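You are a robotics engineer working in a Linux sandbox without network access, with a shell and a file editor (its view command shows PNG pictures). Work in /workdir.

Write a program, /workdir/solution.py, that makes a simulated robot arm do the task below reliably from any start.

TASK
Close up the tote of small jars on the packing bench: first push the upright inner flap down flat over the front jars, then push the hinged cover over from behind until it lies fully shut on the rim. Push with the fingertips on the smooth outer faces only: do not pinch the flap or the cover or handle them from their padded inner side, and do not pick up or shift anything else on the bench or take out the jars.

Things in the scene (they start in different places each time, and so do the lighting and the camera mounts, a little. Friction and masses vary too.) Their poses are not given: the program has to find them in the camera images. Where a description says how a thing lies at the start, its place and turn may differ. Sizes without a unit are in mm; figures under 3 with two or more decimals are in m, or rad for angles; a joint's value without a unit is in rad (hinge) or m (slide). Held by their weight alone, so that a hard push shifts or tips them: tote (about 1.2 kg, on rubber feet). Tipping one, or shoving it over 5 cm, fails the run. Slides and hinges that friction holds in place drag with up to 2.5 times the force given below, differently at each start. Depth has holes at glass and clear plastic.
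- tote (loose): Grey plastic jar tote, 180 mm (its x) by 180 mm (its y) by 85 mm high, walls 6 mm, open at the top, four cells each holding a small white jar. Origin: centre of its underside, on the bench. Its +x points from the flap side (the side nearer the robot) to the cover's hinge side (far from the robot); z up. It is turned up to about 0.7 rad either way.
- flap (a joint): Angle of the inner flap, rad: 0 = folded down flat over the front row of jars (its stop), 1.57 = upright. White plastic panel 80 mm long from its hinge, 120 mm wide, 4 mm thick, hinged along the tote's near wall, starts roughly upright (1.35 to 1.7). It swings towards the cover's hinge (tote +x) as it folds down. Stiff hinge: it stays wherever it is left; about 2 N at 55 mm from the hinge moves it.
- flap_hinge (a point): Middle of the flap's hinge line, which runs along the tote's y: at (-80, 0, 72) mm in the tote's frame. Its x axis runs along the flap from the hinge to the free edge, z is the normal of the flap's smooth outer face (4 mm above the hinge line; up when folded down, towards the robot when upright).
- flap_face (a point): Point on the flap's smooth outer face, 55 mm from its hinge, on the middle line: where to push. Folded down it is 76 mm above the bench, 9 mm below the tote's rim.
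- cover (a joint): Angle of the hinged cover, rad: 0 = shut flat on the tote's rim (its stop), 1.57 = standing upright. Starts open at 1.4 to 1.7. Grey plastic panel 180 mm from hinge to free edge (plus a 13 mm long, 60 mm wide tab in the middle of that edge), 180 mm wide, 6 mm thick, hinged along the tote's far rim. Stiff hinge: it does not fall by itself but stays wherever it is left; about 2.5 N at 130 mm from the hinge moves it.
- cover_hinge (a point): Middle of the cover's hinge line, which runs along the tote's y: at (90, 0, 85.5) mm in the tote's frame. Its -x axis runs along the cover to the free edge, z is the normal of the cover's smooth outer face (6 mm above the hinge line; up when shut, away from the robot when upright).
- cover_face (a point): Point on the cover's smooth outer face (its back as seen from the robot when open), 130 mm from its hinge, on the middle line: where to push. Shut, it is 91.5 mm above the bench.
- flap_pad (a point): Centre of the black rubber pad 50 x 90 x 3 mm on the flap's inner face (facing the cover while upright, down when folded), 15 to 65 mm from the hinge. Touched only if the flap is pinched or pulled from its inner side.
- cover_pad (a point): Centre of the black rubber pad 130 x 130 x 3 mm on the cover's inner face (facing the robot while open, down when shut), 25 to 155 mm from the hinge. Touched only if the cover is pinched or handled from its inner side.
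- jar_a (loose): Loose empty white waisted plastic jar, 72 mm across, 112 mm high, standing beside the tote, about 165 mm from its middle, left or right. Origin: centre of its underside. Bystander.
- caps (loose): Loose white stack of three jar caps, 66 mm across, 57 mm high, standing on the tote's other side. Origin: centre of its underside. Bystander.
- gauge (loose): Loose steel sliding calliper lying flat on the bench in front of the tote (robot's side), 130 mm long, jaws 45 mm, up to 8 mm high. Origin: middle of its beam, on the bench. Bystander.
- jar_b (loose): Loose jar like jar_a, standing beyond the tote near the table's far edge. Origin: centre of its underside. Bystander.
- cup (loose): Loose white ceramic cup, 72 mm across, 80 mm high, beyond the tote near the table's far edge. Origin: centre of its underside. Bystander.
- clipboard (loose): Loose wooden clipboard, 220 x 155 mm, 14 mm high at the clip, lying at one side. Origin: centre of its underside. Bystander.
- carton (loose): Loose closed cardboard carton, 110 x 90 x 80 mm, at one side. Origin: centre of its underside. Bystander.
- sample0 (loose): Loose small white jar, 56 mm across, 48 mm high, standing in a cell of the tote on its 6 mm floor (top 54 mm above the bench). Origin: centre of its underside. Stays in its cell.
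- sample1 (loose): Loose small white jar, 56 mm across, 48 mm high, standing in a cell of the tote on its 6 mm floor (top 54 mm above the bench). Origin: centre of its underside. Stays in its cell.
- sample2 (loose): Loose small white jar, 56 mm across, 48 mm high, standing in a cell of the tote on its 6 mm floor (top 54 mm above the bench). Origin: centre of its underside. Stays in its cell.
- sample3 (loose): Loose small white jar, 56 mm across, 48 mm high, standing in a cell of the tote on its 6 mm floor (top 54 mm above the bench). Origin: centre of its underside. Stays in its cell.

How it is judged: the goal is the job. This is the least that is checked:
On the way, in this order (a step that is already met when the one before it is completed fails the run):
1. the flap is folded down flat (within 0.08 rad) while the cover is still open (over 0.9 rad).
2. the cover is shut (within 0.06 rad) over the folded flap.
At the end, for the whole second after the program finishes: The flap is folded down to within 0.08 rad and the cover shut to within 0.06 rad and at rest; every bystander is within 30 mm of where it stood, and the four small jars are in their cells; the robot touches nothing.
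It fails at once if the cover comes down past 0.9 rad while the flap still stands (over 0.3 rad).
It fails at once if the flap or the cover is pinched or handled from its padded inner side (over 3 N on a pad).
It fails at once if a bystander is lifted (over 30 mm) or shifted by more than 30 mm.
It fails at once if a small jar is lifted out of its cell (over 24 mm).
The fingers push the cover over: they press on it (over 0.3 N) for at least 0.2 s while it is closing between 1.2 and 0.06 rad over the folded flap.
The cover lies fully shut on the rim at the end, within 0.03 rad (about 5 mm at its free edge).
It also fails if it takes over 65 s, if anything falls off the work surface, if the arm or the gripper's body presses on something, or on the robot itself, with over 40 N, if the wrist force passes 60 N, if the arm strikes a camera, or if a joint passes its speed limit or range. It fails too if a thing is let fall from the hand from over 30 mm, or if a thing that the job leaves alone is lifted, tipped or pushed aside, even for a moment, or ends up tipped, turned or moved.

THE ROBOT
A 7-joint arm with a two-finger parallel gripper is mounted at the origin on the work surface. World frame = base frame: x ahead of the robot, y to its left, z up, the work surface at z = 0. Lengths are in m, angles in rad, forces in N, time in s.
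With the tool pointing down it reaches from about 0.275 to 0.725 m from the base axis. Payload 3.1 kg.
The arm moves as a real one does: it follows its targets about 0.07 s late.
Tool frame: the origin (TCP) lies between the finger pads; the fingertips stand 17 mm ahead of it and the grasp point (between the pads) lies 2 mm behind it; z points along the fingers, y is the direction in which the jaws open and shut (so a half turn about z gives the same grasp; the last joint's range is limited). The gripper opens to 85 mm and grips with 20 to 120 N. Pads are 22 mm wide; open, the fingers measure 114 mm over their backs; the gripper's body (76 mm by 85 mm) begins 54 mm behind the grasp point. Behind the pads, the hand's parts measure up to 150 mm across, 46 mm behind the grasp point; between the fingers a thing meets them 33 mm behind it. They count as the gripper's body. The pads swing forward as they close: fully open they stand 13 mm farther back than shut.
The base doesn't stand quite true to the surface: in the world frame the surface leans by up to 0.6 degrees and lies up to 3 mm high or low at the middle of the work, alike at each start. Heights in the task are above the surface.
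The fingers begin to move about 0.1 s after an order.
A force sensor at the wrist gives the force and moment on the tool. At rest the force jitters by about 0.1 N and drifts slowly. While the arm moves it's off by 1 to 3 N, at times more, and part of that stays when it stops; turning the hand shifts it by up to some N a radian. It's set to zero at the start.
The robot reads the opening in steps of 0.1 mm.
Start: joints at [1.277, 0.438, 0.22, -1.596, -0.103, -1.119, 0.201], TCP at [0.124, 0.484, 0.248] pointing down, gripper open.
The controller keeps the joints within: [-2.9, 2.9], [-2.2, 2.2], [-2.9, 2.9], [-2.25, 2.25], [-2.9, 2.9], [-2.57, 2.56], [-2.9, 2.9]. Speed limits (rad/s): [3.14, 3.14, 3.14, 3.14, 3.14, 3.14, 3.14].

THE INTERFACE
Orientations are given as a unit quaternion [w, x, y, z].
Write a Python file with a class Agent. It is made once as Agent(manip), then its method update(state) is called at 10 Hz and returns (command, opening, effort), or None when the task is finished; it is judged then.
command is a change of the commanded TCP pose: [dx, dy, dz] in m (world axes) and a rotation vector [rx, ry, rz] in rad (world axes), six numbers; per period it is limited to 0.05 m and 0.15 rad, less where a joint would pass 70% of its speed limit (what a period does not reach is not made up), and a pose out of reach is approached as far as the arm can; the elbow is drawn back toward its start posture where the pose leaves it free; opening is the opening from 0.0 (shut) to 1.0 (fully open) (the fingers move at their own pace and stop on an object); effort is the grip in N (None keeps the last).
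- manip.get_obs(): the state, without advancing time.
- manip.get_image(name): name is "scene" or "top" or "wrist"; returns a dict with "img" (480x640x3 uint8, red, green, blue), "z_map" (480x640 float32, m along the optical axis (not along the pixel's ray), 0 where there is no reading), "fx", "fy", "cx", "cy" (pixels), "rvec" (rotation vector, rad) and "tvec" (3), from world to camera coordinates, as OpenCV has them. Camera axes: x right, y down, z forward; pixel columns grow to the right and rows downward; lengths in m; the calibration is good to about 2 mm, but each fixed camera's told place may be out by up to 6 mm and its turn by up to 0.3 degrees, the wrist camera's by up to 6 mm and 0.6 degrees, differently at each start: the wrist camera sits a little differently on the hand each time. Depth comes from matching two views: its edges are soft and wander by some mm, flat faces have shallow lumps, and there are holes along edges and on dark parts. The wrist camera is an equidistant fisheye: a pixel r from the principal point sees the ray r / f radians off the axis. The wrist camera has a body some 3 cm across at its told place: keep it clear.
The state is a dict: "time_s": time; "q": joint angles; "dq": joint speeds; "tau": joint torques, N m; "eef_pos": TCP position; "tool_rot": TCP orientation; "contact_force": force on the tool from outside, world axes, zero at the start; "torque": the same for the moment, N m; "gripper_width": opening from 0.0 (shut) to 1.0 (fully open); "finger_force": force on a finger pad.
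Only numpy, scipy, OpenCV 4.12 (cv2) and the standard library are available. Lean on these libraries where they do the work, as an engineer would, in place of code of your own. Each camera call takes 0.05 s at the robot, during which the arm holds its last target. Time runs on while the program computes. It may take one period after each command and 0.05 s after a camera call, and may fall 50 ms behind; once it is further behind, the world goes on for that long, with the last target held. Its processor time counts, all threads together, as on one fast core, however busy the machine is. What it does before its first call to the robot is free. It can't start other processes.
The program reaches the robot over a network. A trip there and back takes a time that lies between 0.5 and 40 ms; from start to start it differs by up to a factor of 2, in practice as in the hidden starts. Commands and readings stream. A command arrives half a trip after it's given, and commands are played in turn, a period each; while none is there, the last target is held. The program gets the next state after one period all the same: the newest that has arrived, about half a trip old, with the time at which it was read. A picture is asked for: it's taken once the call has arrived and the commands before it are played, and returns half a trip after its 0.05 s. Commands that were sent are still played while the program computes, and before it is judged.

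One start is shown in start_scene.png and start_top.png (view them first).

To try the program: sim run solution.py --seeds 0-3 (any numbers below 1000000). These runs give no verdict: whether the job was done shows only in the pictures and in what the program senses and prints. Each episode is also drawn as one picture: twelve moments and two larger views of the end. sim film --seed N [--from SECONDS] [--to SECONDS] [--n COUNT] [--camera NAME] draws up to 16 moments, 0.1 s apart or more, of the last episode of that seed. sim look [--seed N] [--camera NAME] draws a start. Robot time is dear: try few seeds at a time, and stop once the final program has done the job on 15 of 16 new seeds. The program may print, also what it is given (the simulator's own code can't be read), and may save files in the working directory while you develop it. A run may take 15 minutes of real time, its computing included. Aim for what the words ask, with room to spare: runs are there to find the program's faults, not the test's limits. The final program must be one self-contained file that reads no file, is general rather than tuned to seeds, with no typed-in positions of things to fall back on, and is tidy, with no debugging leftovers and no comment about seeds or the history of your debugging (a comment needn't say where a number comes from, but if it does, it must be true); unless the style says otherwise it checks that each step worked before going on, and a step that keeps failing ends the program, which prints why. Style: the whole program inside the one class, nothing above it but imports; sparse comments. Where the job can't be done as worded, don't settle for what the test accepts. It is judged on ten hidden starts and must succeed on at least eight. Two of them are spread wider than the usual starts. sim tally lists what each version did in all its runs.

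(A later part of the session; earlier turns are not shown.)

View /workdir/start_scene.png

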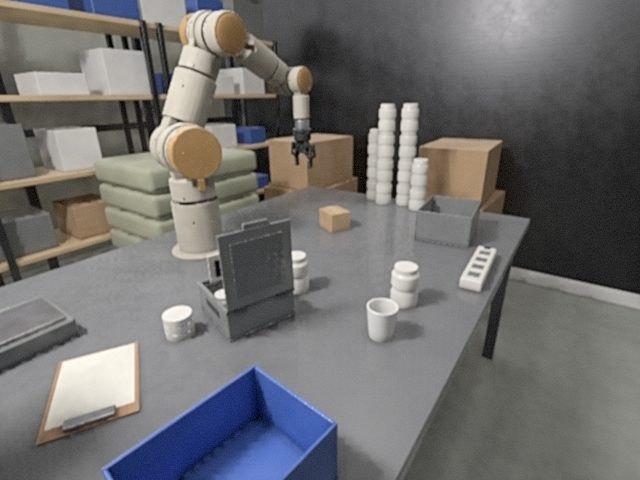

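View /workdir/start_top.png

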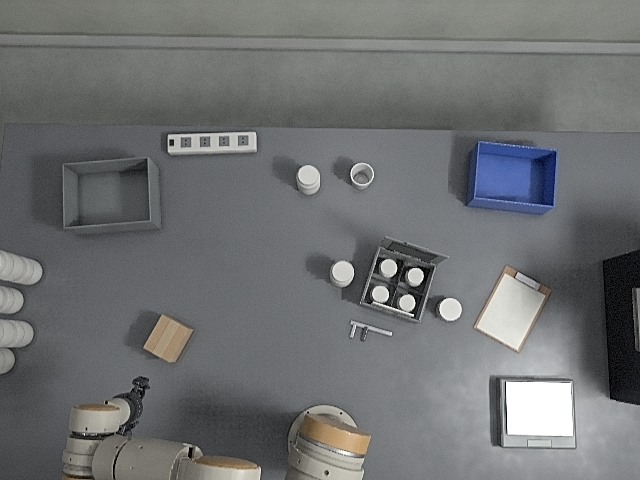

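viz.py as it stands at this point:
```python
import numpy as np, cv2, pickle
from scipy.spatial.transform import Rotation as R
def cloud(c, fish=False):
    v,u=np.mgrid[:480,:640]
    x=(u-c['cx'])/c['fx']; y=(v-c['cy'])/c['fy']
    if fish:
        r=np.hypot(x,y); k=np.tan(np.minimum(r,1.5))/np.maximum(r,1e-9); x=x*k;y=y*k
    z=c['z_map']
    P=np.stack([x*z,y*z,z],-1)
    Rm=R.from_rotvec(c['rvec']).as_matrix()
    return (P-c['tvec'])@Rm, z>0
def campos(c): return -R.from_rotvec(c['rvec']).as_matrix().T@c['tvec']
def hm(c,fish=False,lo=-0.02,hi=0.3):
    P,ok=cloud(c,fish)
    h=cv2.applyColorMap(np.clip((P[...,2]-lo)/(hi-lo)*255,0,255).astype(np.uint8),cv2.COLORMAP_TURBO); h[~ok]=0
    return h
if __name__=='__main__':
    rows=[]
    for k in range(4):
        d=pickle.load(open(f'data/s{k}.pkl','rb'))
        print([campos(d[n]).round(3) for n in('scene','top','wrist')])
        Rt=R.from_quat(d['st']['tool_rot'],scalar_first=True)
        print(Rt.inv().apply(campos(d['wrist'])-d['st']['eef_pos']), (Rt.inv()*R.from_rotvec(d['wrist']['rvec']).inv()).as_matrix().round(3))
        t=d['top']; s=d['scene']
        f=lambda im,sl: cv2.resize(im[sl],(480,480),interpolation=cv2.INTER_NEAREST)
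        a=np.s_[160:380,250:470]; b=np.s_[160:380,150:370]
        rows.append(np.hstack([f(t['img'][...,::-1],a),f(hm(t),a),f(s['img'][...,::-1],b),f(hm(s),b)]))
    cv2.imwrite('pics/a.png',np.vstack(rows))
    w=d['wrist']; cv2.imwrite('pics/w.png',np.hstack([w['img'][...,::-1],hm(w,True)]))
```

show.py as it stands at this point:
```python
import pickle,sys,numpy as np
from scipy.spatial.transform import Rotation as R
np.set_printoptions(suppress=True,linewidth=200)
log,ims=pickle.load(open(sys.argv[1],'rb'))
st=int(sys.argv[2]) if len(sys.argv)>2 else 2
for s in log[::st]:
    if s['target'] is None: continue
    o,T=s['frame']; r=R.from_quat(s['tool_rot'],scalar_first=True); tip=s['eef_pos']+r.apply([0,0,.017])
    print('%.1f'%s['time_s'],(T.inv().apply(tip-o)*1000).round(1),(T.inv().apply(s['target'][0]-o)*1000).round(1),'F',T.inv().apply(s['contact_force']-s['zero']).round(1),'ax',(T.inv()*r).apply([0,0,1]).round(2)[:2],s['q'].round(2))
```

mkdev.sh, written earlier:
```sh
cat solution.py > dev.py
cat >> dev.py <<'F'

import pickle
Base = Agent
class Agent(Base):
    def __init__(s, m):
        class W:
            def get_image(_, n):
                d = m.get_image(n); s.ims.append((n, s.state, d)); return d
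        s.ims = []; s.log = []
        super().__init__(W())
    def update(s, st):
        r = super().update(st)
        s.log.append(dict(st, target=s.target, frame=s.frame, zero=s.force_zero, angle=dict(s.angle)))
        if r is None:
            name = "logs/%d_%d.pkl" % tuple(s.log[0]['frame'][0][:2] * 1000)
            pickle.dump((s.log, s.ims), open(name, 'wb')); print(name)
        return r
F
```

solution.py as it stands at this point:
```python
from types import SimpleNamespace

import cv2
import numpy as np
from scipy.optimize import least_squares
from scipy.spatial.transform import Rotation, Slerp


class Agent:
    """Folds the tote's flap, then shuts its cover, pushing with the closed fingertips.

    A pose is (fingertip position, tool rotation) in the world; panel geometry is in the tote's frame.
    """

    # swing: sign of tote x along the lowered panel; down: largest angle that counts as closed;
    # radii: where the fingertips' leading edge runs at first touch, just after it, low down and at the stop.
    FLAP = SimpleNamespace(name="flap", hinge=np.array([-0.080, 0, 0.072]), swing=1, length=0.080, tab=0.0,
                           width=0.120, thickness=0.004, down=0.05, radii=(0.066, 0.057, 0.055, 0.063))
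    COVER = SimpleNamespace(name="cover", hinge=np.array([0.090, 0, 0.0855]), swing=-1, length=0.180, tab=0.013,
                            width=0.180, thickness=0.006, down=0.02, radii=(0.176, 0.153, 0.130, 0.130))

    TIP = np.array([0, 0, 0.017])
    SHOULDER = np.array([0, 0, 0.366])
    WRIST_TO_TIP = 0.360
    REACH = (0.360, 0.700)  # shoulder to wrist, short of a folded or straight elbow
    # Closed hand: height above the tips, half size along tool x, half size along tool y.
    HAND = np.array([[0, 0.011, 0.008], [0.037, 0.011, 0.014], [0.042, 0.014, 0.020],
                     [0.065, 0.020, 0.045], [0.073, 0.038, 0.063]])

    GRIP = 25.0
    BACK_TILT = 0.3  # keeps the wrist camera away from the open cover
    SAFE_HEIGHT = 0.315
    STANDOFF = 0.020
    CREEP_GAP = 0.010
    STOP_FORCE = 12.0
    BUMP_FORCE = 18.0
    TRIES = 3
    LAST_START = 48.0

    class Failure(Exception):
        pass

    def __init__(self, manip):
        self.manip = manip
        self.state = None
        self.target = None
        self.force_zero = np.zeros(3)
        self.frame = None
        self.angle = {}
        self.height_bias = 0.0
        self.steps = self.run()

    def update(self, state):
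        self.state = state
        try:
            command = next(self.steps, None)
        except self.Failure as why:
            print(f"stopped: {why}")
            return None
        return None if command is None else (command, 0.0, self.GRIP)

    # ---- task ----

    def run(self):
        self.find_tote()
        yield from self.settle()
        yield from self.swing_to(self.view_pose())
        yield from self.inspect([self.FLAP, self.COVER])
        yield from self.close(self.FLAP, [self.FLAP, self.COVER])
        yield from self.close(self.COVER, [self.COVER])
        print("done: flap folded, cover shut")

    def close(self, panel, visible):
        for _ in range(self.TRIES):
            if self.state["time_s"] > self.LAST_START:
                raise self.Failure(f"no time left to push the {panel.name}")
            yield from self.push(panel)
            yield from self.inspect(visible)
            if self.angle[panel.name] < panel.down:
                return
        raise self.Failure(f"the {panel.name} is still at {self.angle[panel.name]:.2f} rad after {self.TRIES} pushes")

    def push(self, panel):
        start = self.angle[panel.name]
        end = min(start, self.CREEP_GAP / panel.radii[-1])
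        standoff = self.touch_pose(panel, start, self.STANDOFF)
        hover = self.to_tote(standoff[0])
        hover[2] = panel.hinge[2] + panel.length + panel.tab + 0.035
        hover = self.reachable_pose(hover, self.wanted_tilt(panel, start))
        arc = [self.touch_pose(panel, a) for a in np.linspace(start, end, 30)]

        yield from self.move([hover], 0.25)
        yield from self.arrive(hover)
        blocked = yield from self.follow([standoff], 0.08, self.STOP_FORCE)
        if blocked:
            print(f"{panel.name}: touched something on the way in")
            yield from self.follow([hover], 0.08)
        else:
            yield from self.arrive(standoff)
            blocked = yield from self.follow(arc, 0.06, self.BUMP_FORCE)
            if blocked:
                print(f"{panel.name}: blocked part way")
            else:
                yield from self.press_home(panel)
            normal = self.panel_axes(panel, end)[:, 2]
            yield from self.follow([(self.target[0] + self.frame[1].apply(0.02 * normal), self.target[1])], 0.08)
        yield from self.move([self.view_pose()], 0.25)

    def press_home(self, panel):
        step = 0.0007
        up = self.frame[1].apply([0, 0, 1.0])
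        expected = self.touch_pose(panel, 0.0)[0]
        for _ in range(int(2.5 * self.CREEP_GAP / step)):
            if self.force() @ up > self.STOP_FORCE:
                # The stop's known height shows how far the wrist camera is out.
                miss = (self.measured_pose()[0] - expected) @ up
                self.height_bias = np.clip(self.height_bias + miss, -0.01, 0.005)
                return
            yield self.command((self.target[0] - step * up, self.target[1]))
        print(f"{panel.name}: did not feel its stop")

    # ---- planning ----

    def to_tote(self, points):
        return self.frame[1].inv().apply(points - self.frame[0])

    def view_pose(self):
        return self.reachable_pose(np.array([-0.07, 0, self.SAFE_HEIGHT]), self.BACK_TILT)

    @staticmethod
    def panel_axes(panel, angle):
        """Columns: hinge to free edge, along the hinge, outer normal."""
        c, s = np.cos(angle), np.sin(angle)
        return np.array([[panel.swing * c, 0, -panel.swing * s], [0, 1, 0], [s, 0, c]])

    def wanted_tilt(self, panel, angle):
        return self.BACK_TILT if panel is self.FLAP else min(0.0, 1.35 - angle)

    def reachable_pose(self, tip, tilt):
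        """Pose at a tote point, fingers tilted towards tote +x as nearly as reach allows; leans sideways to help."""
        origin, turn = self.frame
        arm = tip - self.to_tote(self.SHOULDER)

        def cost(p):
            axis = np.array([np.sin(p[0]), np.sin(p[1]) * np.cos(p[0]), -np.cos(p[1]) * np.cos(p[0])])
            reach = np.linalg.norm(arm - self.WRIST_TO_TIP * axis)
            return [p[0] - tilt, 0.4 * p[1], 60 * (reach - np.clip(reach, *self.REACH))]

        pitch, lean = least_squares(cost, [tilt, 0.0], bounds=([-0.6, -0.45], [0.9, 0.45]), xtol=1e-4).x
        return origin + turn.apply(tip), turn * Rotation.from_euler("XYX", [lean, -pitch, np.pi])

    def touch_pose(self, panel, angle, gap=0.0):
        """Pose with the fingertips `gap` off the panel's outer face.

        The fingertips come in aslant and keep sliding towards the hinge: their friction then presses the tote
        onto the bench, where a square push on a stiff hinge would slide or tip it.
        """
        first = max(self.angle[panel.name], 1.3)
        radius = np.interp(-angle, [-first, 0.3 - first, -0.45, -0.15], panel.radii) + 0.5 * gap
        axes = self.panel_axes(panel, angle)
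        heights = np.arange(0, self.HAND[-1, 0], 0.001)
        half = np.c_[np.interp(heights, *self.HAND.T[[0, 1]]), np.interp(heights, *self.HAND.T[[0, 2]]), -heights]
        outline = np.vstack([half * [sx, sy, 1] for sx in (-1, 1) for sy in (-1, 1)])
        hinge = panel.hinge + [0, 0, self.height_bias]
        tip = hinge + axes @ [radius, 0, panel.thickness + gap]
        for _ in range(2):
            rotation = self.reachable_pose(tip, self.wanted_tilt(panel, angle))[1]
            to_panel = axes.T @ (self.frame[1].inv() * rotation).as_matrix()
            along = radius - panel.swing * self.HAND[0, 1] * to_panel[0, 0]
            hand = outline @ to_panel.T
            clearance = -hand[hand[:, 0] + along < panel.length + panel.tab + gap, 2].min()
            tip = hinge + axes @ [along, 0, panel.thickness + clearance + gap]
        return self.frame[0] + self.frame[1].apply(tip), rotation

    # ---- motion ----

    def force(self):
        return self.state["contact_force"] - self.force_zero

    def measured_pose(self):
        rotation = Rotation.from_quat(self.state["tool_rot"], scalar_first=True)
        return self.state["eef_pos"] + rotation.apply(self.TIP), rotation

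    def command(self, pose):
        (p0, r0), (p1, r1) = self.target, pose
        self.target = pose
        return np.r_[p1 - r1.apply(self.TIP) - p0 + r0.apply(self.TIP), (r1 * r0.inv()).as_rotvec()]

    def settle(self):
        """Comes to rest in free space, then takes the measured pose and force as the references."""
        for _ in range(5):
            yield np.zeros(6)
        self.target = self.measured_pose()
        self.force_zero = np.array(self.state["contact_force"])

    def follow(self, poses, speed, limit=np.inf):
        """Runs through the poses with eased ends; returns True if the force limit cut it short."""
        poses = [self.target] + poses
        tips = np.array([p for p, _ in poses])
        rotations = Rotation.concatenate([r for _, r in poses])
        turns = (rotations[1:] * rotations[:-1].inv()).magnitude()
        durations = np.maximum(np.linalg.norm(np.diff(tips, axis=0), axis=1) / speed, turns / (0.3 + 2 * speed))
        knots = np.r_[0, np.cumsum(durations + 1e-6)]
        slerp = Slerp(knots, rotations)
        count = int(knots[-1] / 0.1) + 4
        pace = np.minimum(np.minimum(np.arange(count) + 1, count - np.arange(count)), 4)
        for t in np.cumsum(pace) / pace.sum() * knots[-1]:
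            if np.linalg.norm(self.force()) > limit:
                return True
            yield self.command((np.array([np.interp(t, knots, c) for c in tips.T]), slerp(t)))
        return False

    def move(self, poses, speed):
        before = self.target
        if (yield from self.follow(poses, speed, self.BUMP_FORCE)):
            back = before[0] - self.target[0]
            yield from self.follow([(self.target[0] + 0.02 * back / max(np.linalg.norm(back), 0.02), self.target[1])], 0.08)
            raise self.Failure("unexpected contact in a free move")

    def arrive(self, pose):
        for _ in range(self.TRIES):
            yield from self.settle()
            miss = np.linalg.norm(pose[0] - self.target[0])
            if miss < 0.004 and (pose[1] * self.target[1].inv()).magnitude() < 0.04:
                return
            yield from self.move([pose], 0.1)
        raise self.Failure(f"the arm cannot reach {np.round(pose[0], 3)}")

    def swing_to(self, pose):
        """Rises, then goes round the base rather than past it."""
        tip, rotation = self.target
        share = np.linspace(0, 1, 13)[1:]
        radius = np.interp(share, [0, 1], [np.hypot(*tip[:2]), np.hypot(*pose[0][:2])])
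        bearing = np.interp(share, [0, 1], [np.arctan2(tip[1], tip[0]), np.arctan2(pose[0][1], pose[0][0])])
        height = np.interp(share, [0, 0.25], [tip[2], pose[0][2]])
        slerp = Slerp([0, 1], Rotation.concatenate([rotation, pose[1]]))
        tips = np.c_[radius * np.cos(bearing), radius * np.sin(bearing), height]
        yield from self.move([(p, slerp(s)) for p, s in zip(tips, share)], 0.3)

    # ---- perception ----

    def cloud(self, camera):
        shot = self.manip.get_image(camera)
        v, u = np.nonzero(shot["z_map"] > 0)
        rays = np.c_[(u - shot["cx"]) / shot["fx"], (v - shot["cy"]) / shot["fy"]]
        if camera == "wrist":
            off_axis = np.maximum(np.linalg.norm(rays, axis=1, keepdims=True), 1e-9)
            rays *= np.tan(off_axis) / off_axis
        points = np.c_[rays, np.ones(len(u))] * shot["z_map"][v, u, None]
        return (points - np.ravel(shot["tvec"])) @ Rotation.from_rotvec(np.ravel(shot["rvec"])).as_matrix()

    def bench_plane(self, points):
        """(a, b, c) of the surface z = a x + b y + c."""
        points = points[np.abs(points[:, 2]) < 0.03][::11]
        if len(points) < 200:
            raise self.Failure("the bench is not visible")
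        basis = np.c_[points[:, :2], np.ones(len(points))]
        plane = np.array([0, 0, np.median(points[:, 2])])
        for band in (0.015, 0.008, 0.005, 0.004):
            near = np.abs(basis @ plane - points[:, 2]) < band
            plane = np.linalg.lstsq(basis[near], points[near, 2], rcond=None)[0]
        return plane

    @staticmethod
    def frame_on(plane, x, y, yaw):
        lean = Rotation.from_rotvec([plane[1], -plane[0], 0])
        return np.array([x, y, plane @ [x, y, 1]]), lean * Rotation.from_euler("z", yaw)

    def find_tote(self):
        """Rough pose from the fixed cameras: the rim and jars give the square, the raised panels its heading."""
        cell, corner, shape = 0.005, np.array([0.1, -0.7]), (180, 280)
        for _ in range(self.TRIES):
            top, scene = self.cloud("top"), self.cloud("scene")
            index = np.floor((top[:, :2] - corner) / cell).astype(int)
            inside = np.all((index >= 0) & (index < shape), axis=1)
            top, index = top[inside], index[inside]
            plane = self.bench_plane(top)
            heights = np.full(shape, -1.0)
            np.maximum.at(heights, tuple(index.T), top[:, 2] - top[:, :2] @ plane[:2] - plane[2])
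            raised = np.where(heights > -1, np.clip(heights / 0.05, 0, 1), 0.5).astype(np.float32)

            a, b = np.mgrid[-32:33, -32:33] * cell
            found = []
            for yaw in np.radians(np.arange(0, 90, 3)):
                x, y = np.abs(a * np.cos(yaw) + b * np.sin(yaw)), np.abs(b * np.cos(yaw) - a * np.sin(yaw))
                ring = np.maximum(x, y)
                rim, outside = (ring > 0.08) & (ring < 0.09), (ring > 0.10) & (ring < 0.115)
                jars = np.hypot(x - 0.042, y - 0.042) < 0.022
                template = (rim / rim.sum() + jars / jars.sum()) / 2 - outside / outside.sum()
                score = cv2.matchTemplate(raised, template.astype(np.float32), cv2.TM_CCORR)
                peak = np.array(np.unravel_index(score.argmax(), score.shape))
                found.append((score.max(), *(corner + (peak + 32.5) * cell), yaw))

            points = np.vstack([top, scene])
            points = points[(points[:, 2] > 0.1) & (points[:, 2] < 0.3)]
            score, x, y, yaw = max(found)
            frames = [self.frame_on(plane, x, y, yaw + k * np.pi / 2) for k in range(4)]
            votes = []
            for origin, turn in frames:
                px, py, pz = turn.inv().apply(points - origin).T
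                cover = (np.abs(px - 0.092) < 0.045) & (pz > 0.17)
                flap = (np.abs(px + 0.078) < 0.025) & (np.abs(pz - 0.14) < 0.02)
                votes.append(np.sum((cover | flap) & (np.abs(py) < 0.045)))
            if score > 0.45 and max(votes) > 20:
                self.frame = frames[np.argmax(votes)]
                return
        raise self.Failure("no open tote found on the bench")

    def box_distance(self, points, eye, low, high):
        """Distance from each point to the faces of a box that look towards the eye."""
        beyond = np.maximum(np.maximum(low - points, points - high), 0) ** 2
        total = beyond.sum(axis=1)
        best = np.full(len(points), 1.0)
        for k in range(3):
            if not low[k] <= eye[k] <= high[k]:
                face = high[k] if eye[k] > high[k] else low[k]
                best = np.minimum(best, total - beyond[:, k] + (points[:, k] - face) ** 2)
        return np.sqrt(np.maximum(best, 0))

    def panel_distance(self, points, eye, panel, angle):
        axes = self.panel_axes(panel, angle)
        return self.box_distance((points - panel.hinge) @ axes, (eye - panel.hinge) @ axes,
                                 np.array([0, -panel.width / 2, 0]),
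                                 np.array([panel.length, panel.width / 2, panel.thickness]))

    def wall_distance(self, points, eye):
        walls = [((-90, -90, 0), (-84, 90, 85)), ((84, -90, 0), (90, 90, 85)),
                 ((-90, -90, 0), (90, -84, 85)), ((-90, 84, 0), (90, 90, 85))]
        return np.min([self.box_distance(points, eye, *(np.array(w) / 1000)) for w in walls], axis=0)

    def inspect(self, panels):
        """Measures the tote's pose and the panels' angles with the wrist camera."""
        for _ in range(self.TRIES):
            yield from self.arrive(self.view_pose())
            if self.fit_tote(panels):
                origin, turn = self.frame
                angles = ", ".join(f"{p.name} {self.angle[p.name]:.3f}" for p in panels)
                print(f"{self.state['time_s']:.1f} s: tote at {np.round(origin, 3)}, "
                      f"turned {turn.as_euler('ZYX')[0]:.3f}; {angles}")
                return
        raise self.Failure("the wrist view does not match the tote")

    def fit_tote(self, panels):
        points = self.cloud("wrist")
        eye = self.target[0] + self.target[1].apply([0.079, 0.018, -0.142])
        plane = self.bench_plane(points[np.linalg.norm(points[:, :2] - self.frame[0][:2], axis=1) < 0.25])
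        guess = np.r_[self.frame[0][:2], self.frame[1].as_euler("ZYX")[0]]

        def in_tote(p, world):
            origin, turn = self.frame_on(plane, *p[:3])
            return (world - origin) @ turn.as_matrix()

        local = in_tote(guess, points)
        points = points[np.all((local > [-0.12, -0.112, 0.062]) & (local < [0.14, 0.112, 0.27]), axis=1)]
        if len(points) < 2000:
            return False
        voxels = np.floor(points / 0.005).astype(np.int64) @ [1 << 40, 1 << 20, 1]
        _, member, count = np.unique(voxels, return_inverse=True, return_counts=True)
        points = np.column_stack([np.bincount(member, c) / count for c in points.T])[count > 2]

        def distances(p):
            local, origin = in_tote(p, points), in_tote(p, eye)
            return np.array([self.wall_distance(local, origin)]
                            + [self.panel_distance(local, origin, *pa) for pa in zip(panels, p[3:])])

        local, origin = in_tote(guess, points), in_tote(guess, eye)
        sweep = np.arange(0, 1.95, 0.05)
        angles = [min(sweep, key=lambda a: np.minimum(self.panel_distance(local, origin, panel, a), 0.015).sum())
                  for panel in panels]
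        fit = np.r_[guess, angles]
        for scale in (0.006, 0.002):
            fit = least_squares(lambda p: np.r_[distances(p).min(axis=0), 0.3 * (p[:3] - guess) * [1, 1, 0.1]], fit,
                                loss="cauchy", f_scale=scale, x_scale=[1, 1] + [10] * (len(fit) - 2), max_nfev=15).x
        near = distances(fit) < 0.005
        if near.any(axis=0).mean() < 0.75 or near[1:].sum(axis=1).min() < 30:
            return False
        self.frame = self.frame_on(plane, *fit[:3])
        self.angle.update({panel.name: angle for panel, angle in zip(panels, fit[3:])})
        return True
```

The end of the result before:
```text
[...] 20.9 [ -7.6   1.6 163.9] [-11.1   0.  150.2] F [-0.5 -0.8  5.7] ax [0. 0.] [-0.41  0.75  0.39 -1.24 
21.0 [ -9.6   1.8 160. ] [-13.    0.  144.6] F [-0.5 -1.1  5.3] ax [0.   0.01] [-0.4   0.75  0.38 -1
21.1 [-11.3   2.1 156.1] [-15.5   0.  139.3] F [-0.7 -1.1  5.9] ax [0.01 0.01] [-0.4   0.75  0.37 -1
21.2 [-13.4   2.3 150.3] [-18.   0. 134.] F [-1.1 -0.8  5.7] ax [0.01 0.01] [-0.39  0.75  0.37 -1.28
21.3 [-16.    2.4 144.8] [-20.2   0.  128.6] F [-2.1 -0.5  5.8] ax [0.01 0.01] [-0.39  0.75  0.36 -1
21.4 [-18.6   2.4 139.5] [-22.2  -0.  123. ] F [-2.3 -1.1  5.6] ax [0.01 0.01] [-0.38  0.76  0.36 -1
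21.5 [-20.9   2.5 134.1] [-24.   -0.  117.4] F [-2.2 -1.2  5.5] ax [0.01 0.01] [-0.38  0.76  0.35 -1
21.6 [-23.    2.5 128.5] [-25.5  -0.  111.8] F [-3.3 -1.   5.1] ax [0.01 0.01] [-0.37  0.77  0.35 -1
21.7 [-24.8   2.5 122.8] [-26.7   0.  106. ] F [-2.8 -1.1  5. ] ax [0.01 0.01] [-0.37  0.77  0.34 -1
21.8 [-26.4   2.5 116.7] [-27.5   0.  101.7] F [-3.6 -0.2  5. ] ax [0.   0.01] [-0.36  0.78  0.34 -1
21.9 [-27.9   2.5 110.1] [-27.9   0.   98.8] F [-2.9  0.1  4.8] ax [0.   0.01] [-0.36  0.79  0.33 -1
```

```bash
cd /workdir; sed -i 's/radii=(0.176, 0.153, 0.130, 0.130)/radii=(0.176, 0.155, 0.122, 0.122)/' solution.py; sh mkdev.sh; rm logs/*; sim run dev.py --seeds 1,6,12,14,17 2>&1 || true
```

```text
seed 1: ran (24.72 s, 0.32 s of it while the program computed)
  peaks (forces smoothed over 0.04 s; joint_speed as a share of its limit): {'wrist_N': 23.88, 'joint_speed': 0.37}
  printed:
    2.9 s: tote at [ 0.468  0.279 -0.001], turned 0.992; flap 1.583, cover 1.596
    11.8 s: tote at [ 0.468  0.279 -0.001], turned 0.992; flap -0.002, cover 1.602
    23.2 s: tote at [ 0.468  0.278 -0.001], turned 0.983; cover 0.003
    done: flap folded, cover shut
    logs/472_297.pkl bias [np.float64(-0.0014), 0.0, np.float64(0.0005)]
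seed 6: ran (25.59 s, 0.23 s of it while the program computed)
  peaks (forces smoothed over 0.04 s; joint_speed as a share of its limit): {'wrist_N': 27.41, 'joint_speed': 0.46}
  printed:
    4.1 s: tote at [ 0.526 -0.105  0.005], turned -0.172; flap 1.490, cover 1.397
    13.2 s: tote at [ 0.526 -0.105  0.005], turned -0.171; flap 0.003, cover 1.398
    24.1 s: tote at [ 0.526 -0.105  0.005], turned -0.172; cover 0.005
    done: flap folded, cover shut
    logs/527_-112.pkl bias [np.float64(-0.0044), np.float64(-0.0022), 0.0]
seed 12: ran (26.8 s, 0.31 s of it while the program computed)
  peaks (forces smoothed over 0.04 s; joint_speed as a share of its limit): {'wrist_N': 22.87, 'joint_speed': 0.29}
  printed:
    3.5 s: tote at [0.574 0.27  0.004], turned -0.490; flap 1.509, cover 1.667
    13.2 s: tote at [0.574 0.27  0.004], turned -0.490; flap -0.005, cover 1.670
    25.4 s: tote at [0.573 0.271 0.005], turned -0.497; cover -0.000
    done: flap folded, cover shut
    logs/582_277.pkl bias [np.float64(-0.0062), np.float64(-0.0048), 0.0]
seed 14: ran (26.92 s, 0.36 s of it while the program computed)
  peaks (forces smoothed over 0.04 s; joint_speed as a share of its limit): {'wrist_N': 20.24, 'joint_speed': 0.32}
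  printed:
    4.6 s: tote at [ 0.617 -0.135  0.004], turned 0.775; flap 1.637, cover 1.642
    13.8 s: tote at [ 0.616 -0.135  0.004], turned 0.775; flap -0.004, cover 1.647
    25.4 s: tote at [ 0.614 -0.137  0.004], turned 0.789; cover -0.001
    done: flap folded, cover shut
    logs/622_-127.pkl bias [np.float64(-0.0026), np.float64(-0.0012), 0.0]
seed 17: ran (26.49 s, 0.28 s of it while the program computed)
  peaks (forces smoothed over 0.04 s; joint_speed as a share of its limit): {'wrist_N': 23.19, 'joint_speed': 0.37}
  printed:
    4.2 s: tote at [ 0.527 -0.147  0.007], turned -0.135; flap 1.463, cover 1.609
    13.6 s: tote at [ 0.527 -0.148  0.007], turned -0.137; flap 0.001, cover 1.609
    25.0 s: tote at [ 0.526 -0.148  0.007], turned -0.158; cover 0.004
    done: flap folded, cover shut
    logs/522_-137.pkl bias [np.float64(-0.0062), np.float64(-0.0043), 0.0]
seed 1 drawn, picture: /workdir/pics/film_14_1.png
seed 6 drawn, picture: /workdir/pics/film_14_6.png
seed 12 drawn, picture: /workdir/pics/film_14_12.png
seed 14 drawn, picture: /workdir/pics/film_14_14.png
seed 17 drawn, picture: /workdir/pics/film_14_17.png
5 run
```

```bash
cd /workdir; cat > cmp.py <<'E'
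import pickle,glob,cv2,numpy as np
from solution import Agent, Rotation as R
rows=[]
for f in sorted(glob.glob('logs/*.pkl')):
    log,ims=pickle.load(open(f,'rb')); w=[d['img'][...,::-1] for n,s,d in ims if n=='wrist']
    mix=cv2.addWeighted(w[0],.5,w[-1],.5,0)
    rows.append(np.hstack([i[:360,60:580] for i in (w[0],w[1],mix)]))
    # camera-to-cover clearance while the flap is pushed
    best=1
    for s in log:
        if s['angle'].get('flap',0)>0.5:
            o,T=s['frame']; r=R.from_quat(s['tool_rot'],scalar_first=True)
            c=T.inv().apply(s['eef_pos']+r.apply([.079,.018,-.125])-o)
            l=(c-Agent.COVER.hinge)@Agent.panel_axes(Agent.COVER,s['angle']['cover'])
            best=min(best,np.hypot(l[2],max(l[0]-.193,0))-.018)
    q=np.array([s['q'] for s in log]); print(f,'cam clear',round(best,3),'q',q.min(0).round(2),q.max(0).round(2))
cv2.imwrite('pics/a.png',np.vstack(rows))
E
python3 cmp.py; sim film --seed 17 --from 17.5 --to 22 --n 9 --camera wrist
```

View /workdir/pics/a.png

```text
logs/472_297.pkl cam clear 0.069 q [ 0.35  0.16 -0.02 -2.05 -0.66 -1.57 -0.81] [ 1.28  0.81  0.44 -0.94  0.28 -0.36  0.2 ]
logs/522_-137.pkl cam clear 0.072 q [-0.35  0.11 -0.26 -2.1  -0.45 -1.55 -0.18] [ 1.28  0.77  0.43 -0.91  0.14 -0.25  0.22]
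logs/527_-112.pkl cam clear 0.039 q [-0.29  0.09 -0.29 -2.11 -0.28 -1.59  0.06] [ 1.28  0.74  0.42 -0.87  0.07 -0.22  0.22]
logs/582_277.pkl cam clear 0.081 q [-0.13  0.41 -0.07 -1.6  -0.46 -1.45  0.2 ] [ 1.28  0.86  0.64 -0.88  0.01 -0.7   1.61]
logs/622_-127.pkl cam clear 0.077 q [-0.66  0.38  0.1  -1.6  -0.72 -1.46 -1.29] [ 1.28  0.86  0.46 -0.94  0.17 -0.75  0.2 ]
picture: /workdir/pics/part_1_17.png
```

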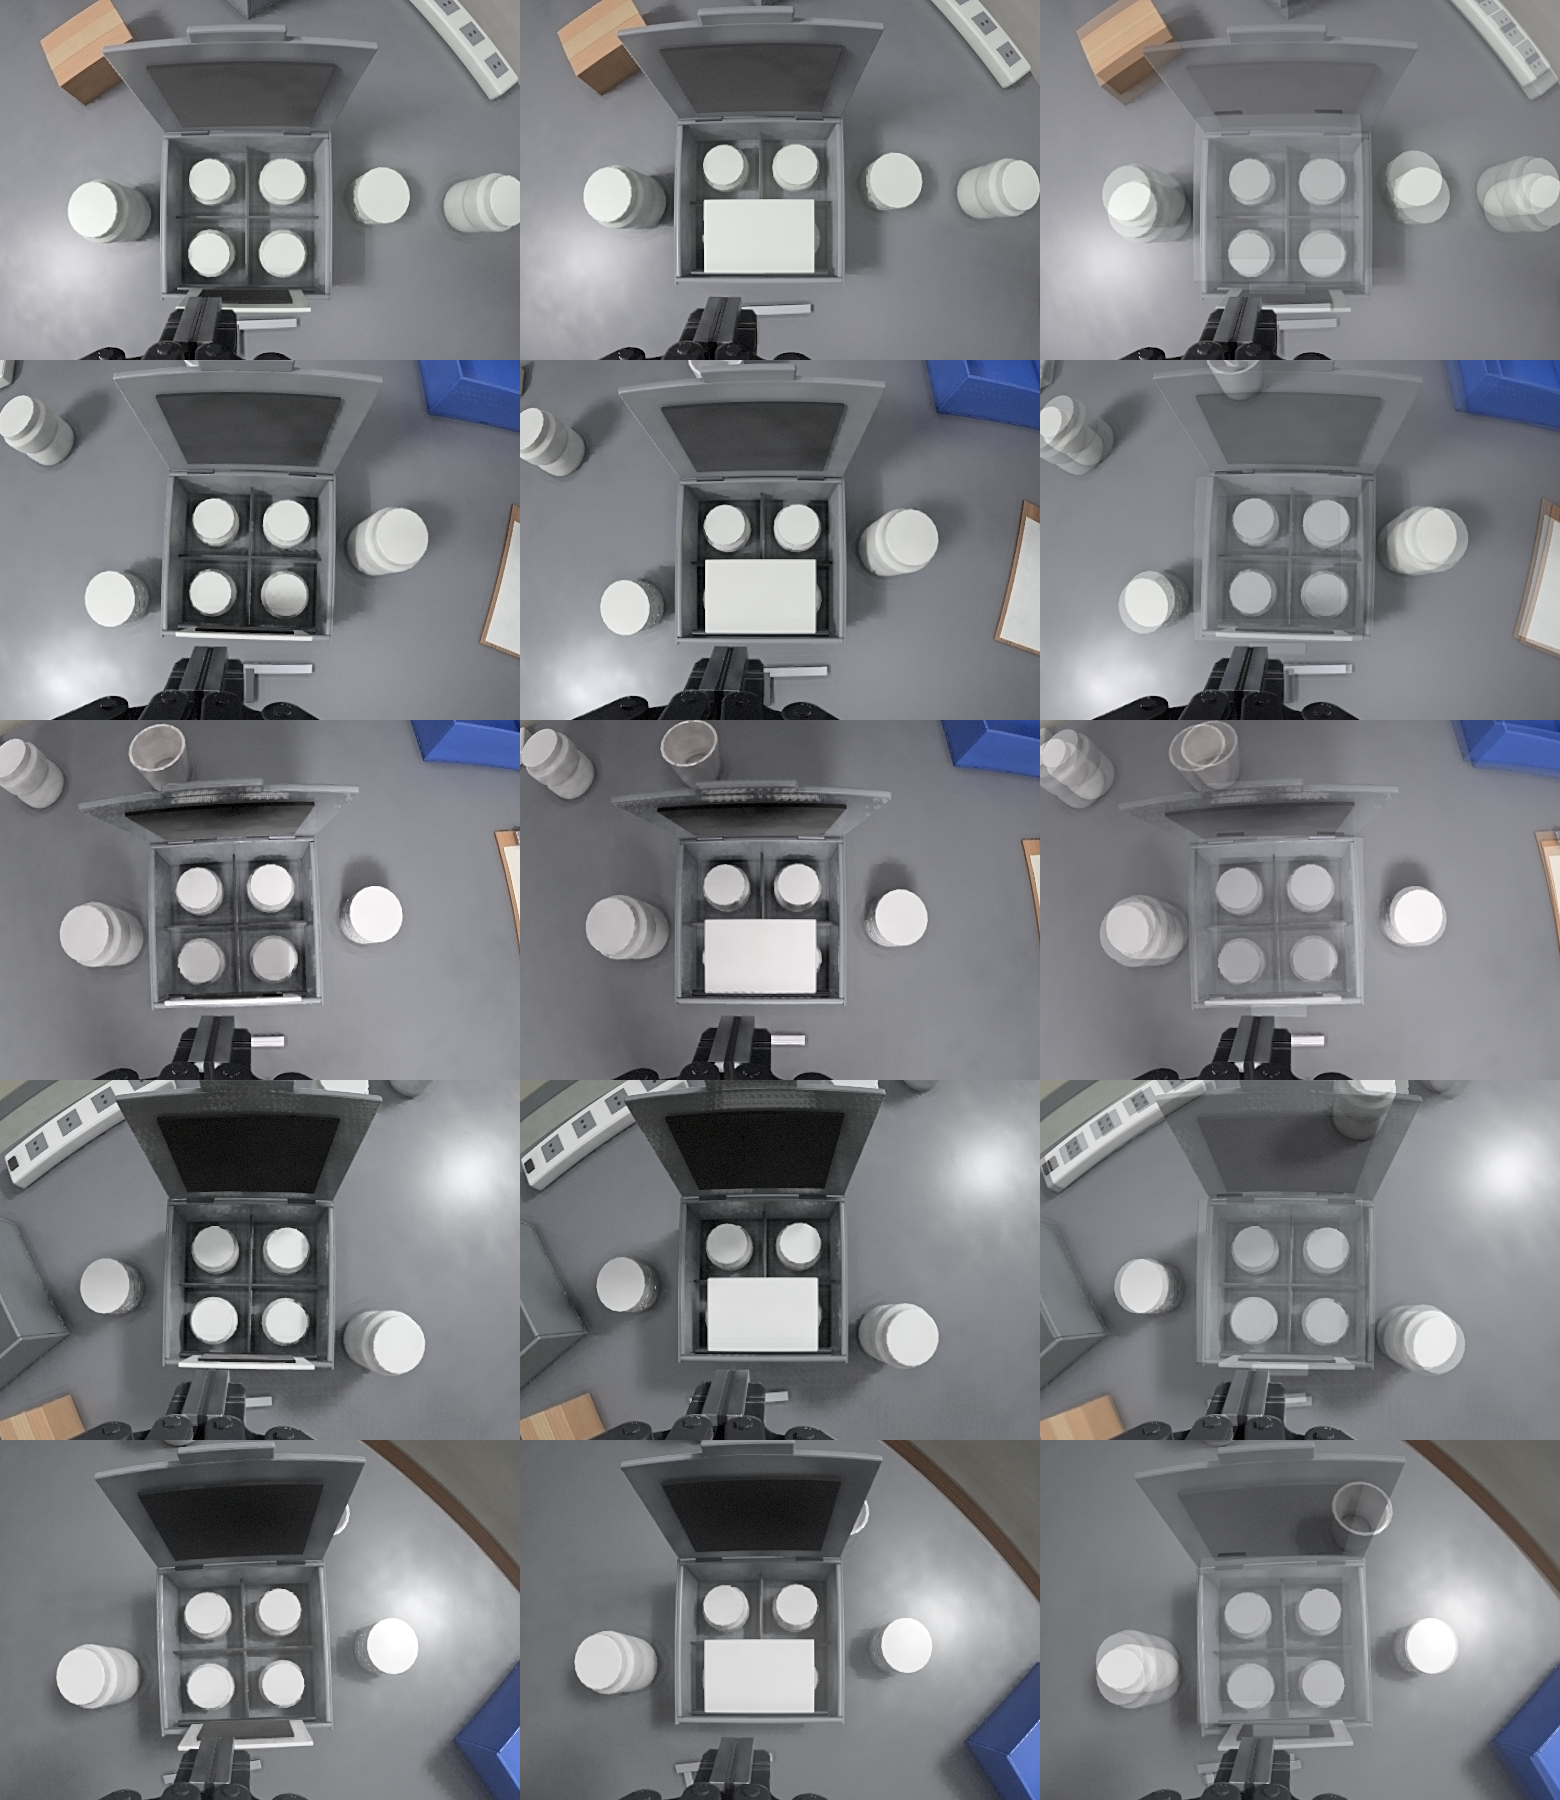

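```bash
cd /workdir; cat > cmp2.py <<'E'
import pickle,glob,cv2,numpy as np
from viz import cloud
rows=[]
for f in sorted(glob.glob('logs/*.pkl')):
    log,ims=pickle.load(open(f,'rb')); w=[d for n,s,d in ims if n=='wrist']; o,T=log[-1]['frame']
    C=[]
    for d in (w[0],w[-1]):
        P,ok=cloud(d,True); L=T.inv().apply(P[ok]-o); c=[]
        for sg in (1,-1):
            k=(abs(L[:,0])<.09)&(sg*L[:,1]>.11)&(sg*L[:,1]<.23)&(L[:,2]>.04)&(L[:,2]<.13)
            top=np.percentile(L[k,2],80); k&=L[:,2]>top-.003; c+=list((np.percentile(L[k,:2],2,axis=0)+np.percentile(L[k,:2],98,axis=0))/2)
        C.append(c)
    k=(L[:,0]<-.093)&(L[:,0]>-.1)&(abs(L[:,1])<.025)&(L[:,2]<.12)&(L[:,2]>.05)
    prof=[round(np.median(L[(abs(L[:,0]-x)<.004)&(abs(L[:,1])<.02)&(L[:,2]<.12),2])*1000,1) for x in (-.08,-.05,0,.05,.08)]
    print(f,'side bystanders moved mm',(np.diff(C,axis=0)[0]*1000).round(1),'tab z',np.percentile(L[k,2],[50,90]).round(4) if k.sum() else None,prof)
E
python3 cmp2.py; for f in logs/522* logs/622*; do python3 show.py $f 1 | awk '($1>17&&$1<20.5)' | cut -c1-90; echo; done
```

View /workdir/pics/part_1_17.png

```text
logs/472_297.pkl side bystanders moved mm [ 0.1 -0.1 -0.6  0.9] tab z [0.0913 0.0925] [np.float64(91.7), np.float64(92.3), np.float64(92.1), np.float64(92.4), np.float64(91.7)]
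logs/522_-137.pkl side bystanders moved mm [ 0.3 -1.  -0.4 -0.1] tab z [0.0913 0.0928] [np.float64(91.6), np.float64(92.1), np.float64(92.3), np.float64(92.2), np.float64(91.7)]
logs/527_-112.pkl side bystanders moved mm [-0.4  0.   0.5 -0.8] tab z [0.0918 0.0932] [np.float64(91.8), np.float64(92.3), np.float64(92.4), np.float64(92.3), np.float64(92.0)]
logs/582_277.pkl side bystanders moved mm [ 1.1 -0.6 -0.2  0.5] tab z [0.091  0.0922] [np.float64(91.4), np.float64(91.9), np.float64(91.9), np.float64(91.9), np.float64(91.3)]
logs/622_-127.pkl side bystanders moved mm [ 0.2  0.  -0.4 -0. ] tab z [0.0907 0.0921] [np.float64(91.3), np.float64(92.0), np.float64(92.0), np.float64(92.0), np.float64(91.3)]
17.1 [134.3  -0.4 262.9] [123.6   0.4 258.8] F [ 0.5 -0.  -0.4] ax [ 0.07 -0.16] [-0.23  0
17.2 [129.6  -1.6 261.8] [118.1   0.1 256.5] F [ 0.3 -0.1 -0.6] ax [ 0.06 -0.16] [-0.23  0
17.3 [123.6  -1.2 259.8] [112.5  -0.  254.2] F [ 0.2 -0.6 -0.4] ax [ 0.04 -0.15] [-0.24  0
17.4 [118.   -1.3 258.1] [106.9  -0.  252.3] F [ 0.  -0.1 -0.6] ax [ 0.02 -0.15] [-0.24  0
17.5 [112.9  -0.8 256. ] [101.3  -0.  250. ] F [ 4.3 -0.2  2.5] ax [ 0.01 -0.14] [-0.25  0
17.6 [107.3  -0.7 253.5] [ 95.9   0.  247.5] F [ 2.6 -0.   2.5] ax [-0.01 -0.12] [-0.27  0
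17.7 [101.2  -1.1 250.5] [ 90.6   0.  244.7] F [3.2 0.8 3. ] ax [-0.03 -0.09] [-0.28  0.77
17.8 [ 95.4  -1.3 248. ] [ 85.3  -0.  241.9] F [3.1 0.4 2.6] ax [-0.04 -0.07] [-0.3   0.77
17.9 [ 90.4  -1.3 245.5] [ 80.   0. 239.] F [3.  0.5 3.2] ax [-0.05 -0.04] [-0.32  0.77  0
18.0 [ 83.   -1.7 241.1] [ 74.8   0.  236. ] F [ 3.1 -1.5  2.9] ax [-0.07 -0.02] [-0.34  0
18.1 [ 78.9  -0.2 237.8] [ 69.7  -0.  232.9] F [ 4.1 -0.6  3.9] ax [-0.05 -0.  ] [-0.35  0
18.2 [ 73.1  -0.3 235.5] [ 64.7  -0.  229.5] F [ 2.3 -0.3  1.8] ax [-0.02  0.  ] [-0.35  0
18.3 [ 66.2  -1.5 233.7] [ 59.5   0.  226.6] F [2.  2.8 1.6] ax [-0.01 -0.  ] [-0.35  0.67
18.4 [ 61.5  -2.4 231. ] [ 54.4   0.  223.5] F [1.8 0.3 3.9] ax [-0. -0.] [-0.35  0.66  0.
18.5 [ 57.9  -3.2 227.2] [ 49.4  -0.  220.2] F [2.4 0.9 3.5] ax [-0. -0.] [-0.35  0.65  0.
18.6 [ 52.7  -3.4 223.8] [ 44.5   0.  216.7] F [ 1.8 -0.8  3.6] ax [-0. -0.] [-0.35  0.64 
18.7 [ 48.   -2.8 220.9] [ 39.8  -0.  213. ] F [ 1.4 -1.8  3.7] ax [-0. -0.] [-0.34  0.64 
18.8 [ 43.5  -1.9 217.5] [ 35.2  -0.  209.1] F [ 1.5 -1.   3.4] ax [-0. -0.] [-0.34  0.63 
18.9 [ 38.9  -1.2 213.8] [ 30.8   0.  205. ] F [ 1.3 -1.1  3.7] ax [ 0. -0.] [-0.34  0.62 
19.0 [ 34.5  -0.9 209.8] [ 26.6   0.  200.7] F [ 1.2 -0.3  3.6] ax [ 0. -0.] [-0.34  0.62 
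19.1 [ 30.1  -0.8 205.7] [ 22.6   0.  196.3] F [ 1.4 -0.4  3.5] ax [ 0. -0.] [-0.34  0.61 
19.2 [ 25.9  -0.8 201.4] [ 18.8   0.  191.6] F [ 0.9 -0.1  3.8] ax [ 0. -0.] [-0.33  0.61 
19.3 [ 22.   -0.8 196.9] [ 15.2   0.  186.8] F [0.4 0.3 4.4] ax [ 0. -0.] [-0.33  0.6   0.
19.4 [ 18.2  -0.9 192.3] [ 11.8   0.  181.9] F [ 0.5 -0.2  4.2] ax [ 0. -0.] [-0.33  0.6  
19.5 [ 14.6  -1.  187.5] [  8.6   0.  176.8] F [ 0.4 -0.3  3.6] ax [ 0. -0.] [-0.33  0.6  
19.6 [ 11.2  -1.  182.5] [  5.7   0.  171.6] F [ 0.8 -0.3  3.8] ax [ 0. -0.] [-0.33  0.6  
19.7 [  8.   -1.  177.4] [  3.1  -0.  166.2] F [0.  0.2 3.7] ax [ 0. -0.] [-0.32  0.6   0.
19.8 [  5.4  -1.1 172.8] [  0.7  -0.  160.7] F [-0.4  0.3  3.4] ax [ 0. -0.] [-0.32  0.6  
19.9 [  3.1  -1.1 168.4] [ -1.5  -0.  155.1] F [-0.6 -0.1  3.4] ax [ 0. -0.] [-0.32  0.6  
20.0 [  1.3  -1.2 164.3] [ -3.3  -0.  149.4] F [-1.   0.4  3.9] ax [ 0.01 -0.  ] [-0.32  0
20.1 [ -1.   -1.3 158.2] [ -4.9  -0.  143.6] F [-0.3 -0.4  3.5] ax [ 0.01 -0.  ] [-0.32  0
20.2 [ -3.5  -1.2 151.1] [ -6.3   0.  137.8] F [-0.5  0.   4.1] ax [ 0. -0.] [-0.31  0.61 
20.3 [ -5.3  -1.  144.6] [ -9.    0.  132.4] F [-0.9 -0.5  3.2] ax [ 0. -0.] [-0.31  0.62 
20.4 [ -6.8  -0.7 138.4] [-11.4  -0.  126.9] F [-0.4 -0.7  3.6] ax [ 0. -0.] [-0.31  0.62 

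17.1 [141.8   0.2 266.1] [140.4   0.2 265.5] F [0. 0. 0.] ax [-0.17 -0.43] [ 0.12  0.84  0
17.2 [141.8   0.4 265.9] [137.7   0.2 264.2] F [ 0.1 -0.   0.2] ax [-0.17 -0.43] [ 0.12  0
17.3 [141.4   0.4 265.3] [133.7   0.1 262.2] F [ 0.   0.3 -0.1] ax [-0.17 -0.43] [ 0.12  0
17.4 [140.3   0.4 263.8] [128.3   0.1 259.6] F [ 0.6 -0.1  0.5] ax [-0.17 -0.43] [ 0.12  0
17.5 [136.6   1.9 261.7] [122.9   0.  257. ] F [ 0.  -0.1  0. ] ax [-0.18 -0.42] [ 0.12  0
17.6 [132.3   3.2 259.1] [117.7   0.  255.1] F [ 0.1  0.2 -0.5] ax [-0.19 -0.41] [ 0.12  0
17.7 [126.    2.7 256.1] [112.8  -0.  253.7] F [ 0.1 -0.2  0.7] ax [-0.2 -0.4] [ 0.11  0.8
17.8 [120.4   1.9 252.6] [107.9   0.  252.1] F [3.8 1.6 4.4] ax [-0.2  -0.38] [ 0.1   0.85
17.9 [113.4   1.4 247.9] [103.2   0.  250.5] F [3.7 2.2 3.2] ax [-0.19 -0.35] [ 0.07  0.85
18.0 [107.9   0.7 247.4] [ 98.6   0.  248.7] F [4.5 1.3 3.2] ax [-0.17 -0.31] [ 0.03  0.84
18.1 [102.9   0.2 246.4] [ 94.    0.  246.8] F [4.7 1.  3.8] ax [-0.15 -0.28] [ 0.    0.83
18.2 [ 98.2  -0.1 244.7] [ 89.5   0.  244.8] F [4.2 0.8 3.7] ax [-0.13 -0.24] [-0.03  0.82
18.3 [ 93.4  -0.2 242.9] [ 85.1   0.  242.6] F [3.5 0.7 3.8] ax [-0.11 -0.21] [-0.06  0.81
18.4 [ 88.9  -0.2 240.9] [ 80.8   0.  240.3] F [2.9 0.5 3.6] ax [-0.09 -0.18] [-0.09  0.8 
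18.5 [ 84.3  -0.2 238.8] [ 76.4   0.  237.9] F [3.8 0.8 4.5] ax [-0.07 -0.14] [-0.13  0.8 
18.6 [ 79.9  -0.3 236.5] [ 71.1   0.  235. ] F [3.5 0.8 4.1] ax [-0.04 -0.11] [-0.16  0.8 
18.7 [ 75.2  -0.4 234.2] [ 65.8   0.  232.2] F [3.6 1.1 4.8] ax [-0.02 -0.07] [-0.19  0.79
18.8 [ 69.4  -0.7 231.7] [ 60.5  -0.  229.4] F [3.4 0.9 4.8] ax [-0.   -0.05] [-0.22  0.79
18.9 [ 64.3  -0.7 230.2] [ 55.3   0.  226.3] F [ 2.7 -0.4  4.1] ax [ 0.   -0.03] [-0.24  0
19.0 [ 60.5  -0.5 229.3] [ 50.3  -0.  223.1] F [ 3.2 -1.3  1.9] ax [ 0.   -0.02] [-0.25  0
19.1 [ 57.   -0.4 228.5] [ 45.4  -0.  219.7] F [ 4.3  0.1 -0.6] ax [ 0.01 -0.01] [-0.26  0
19.2 [ 51.6   0.1 225.3] [ 40.6   0.  216. ] F [ 2.1 -1.3  5.3] ax [ 0. -0.] [-0.27  0.79 
19.3 [ 46.3   1.8 217.5] [ 36.   -0.  212.2] F [ 2.  -1.1  3.9] ax [-0.    0.01] [-0.28  0
19.4 [ 40.8   1.7 214.3] [ 31.6  -0.  208.1] F [2.  0.5 5.7] ax [-0.    0.01] [-0.28  0.78
19.5 [ 36.3   1.6 211.4] [ 27.4  -0.  203.9] F [1.3 0.6 5.1] ax [-0.  0.] [-0.29  0.78  0.
19.6 [ 31.8   1.4 207.4] [ 23.3  -0.  199.5] F [1.2 0.5 5.7] ax [-0.  0.] [-0.29  0.77  0.
19.7 [ 27.4   1.3 203.2] [ 19.4   0.  195. ] F [ 1.  -0.4  4.6] ax [-0.  0.] [-0.29  0.77 
19.8 [ 23.2   1.2 198.9] [ 15.8  -0.  190.2] F [1.2 0.3 5.2] ax [-0.  0.] [-0.3   0.77  0.
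19.9 [ 19.2   1.2 194.3] [ 12.3  -0.  185.3] F [ 1.2 -0.1  5.9] ax [-0.  0.] [-0.3   0.77 
20.0 [ 15.4   1.1 189.6] [  9.1  -0.  180.2] F [ 0.3 -0.   5.6] ax [-0.  0.] [-0.31  0.77 
20.1 [ 11.9   1.1 184.7] [  6.1   0.  175.1] F [0.3 0.  5.8] ax [-0.  0.] [-0.31  0.77  0.
20.2 [  8.6   1.1 179.8] [  3.4  -0.  169.7] F [-0.2 -0.6  5.8] ax [-0.  0.] [-0.31  0.77 
20.3 [  5.6   1.  175.3] [  0.9  -0.  164.2] F [ 0.  -0.   5.2] ax [-0.  0.] [-0.32  0.77 
20.4 [  3.    0.8 171. ] [ -1.3  -0.  158.7] F [-0.3  0.7  5.3] ax [-0.  0.] [-0.32  0.77
```

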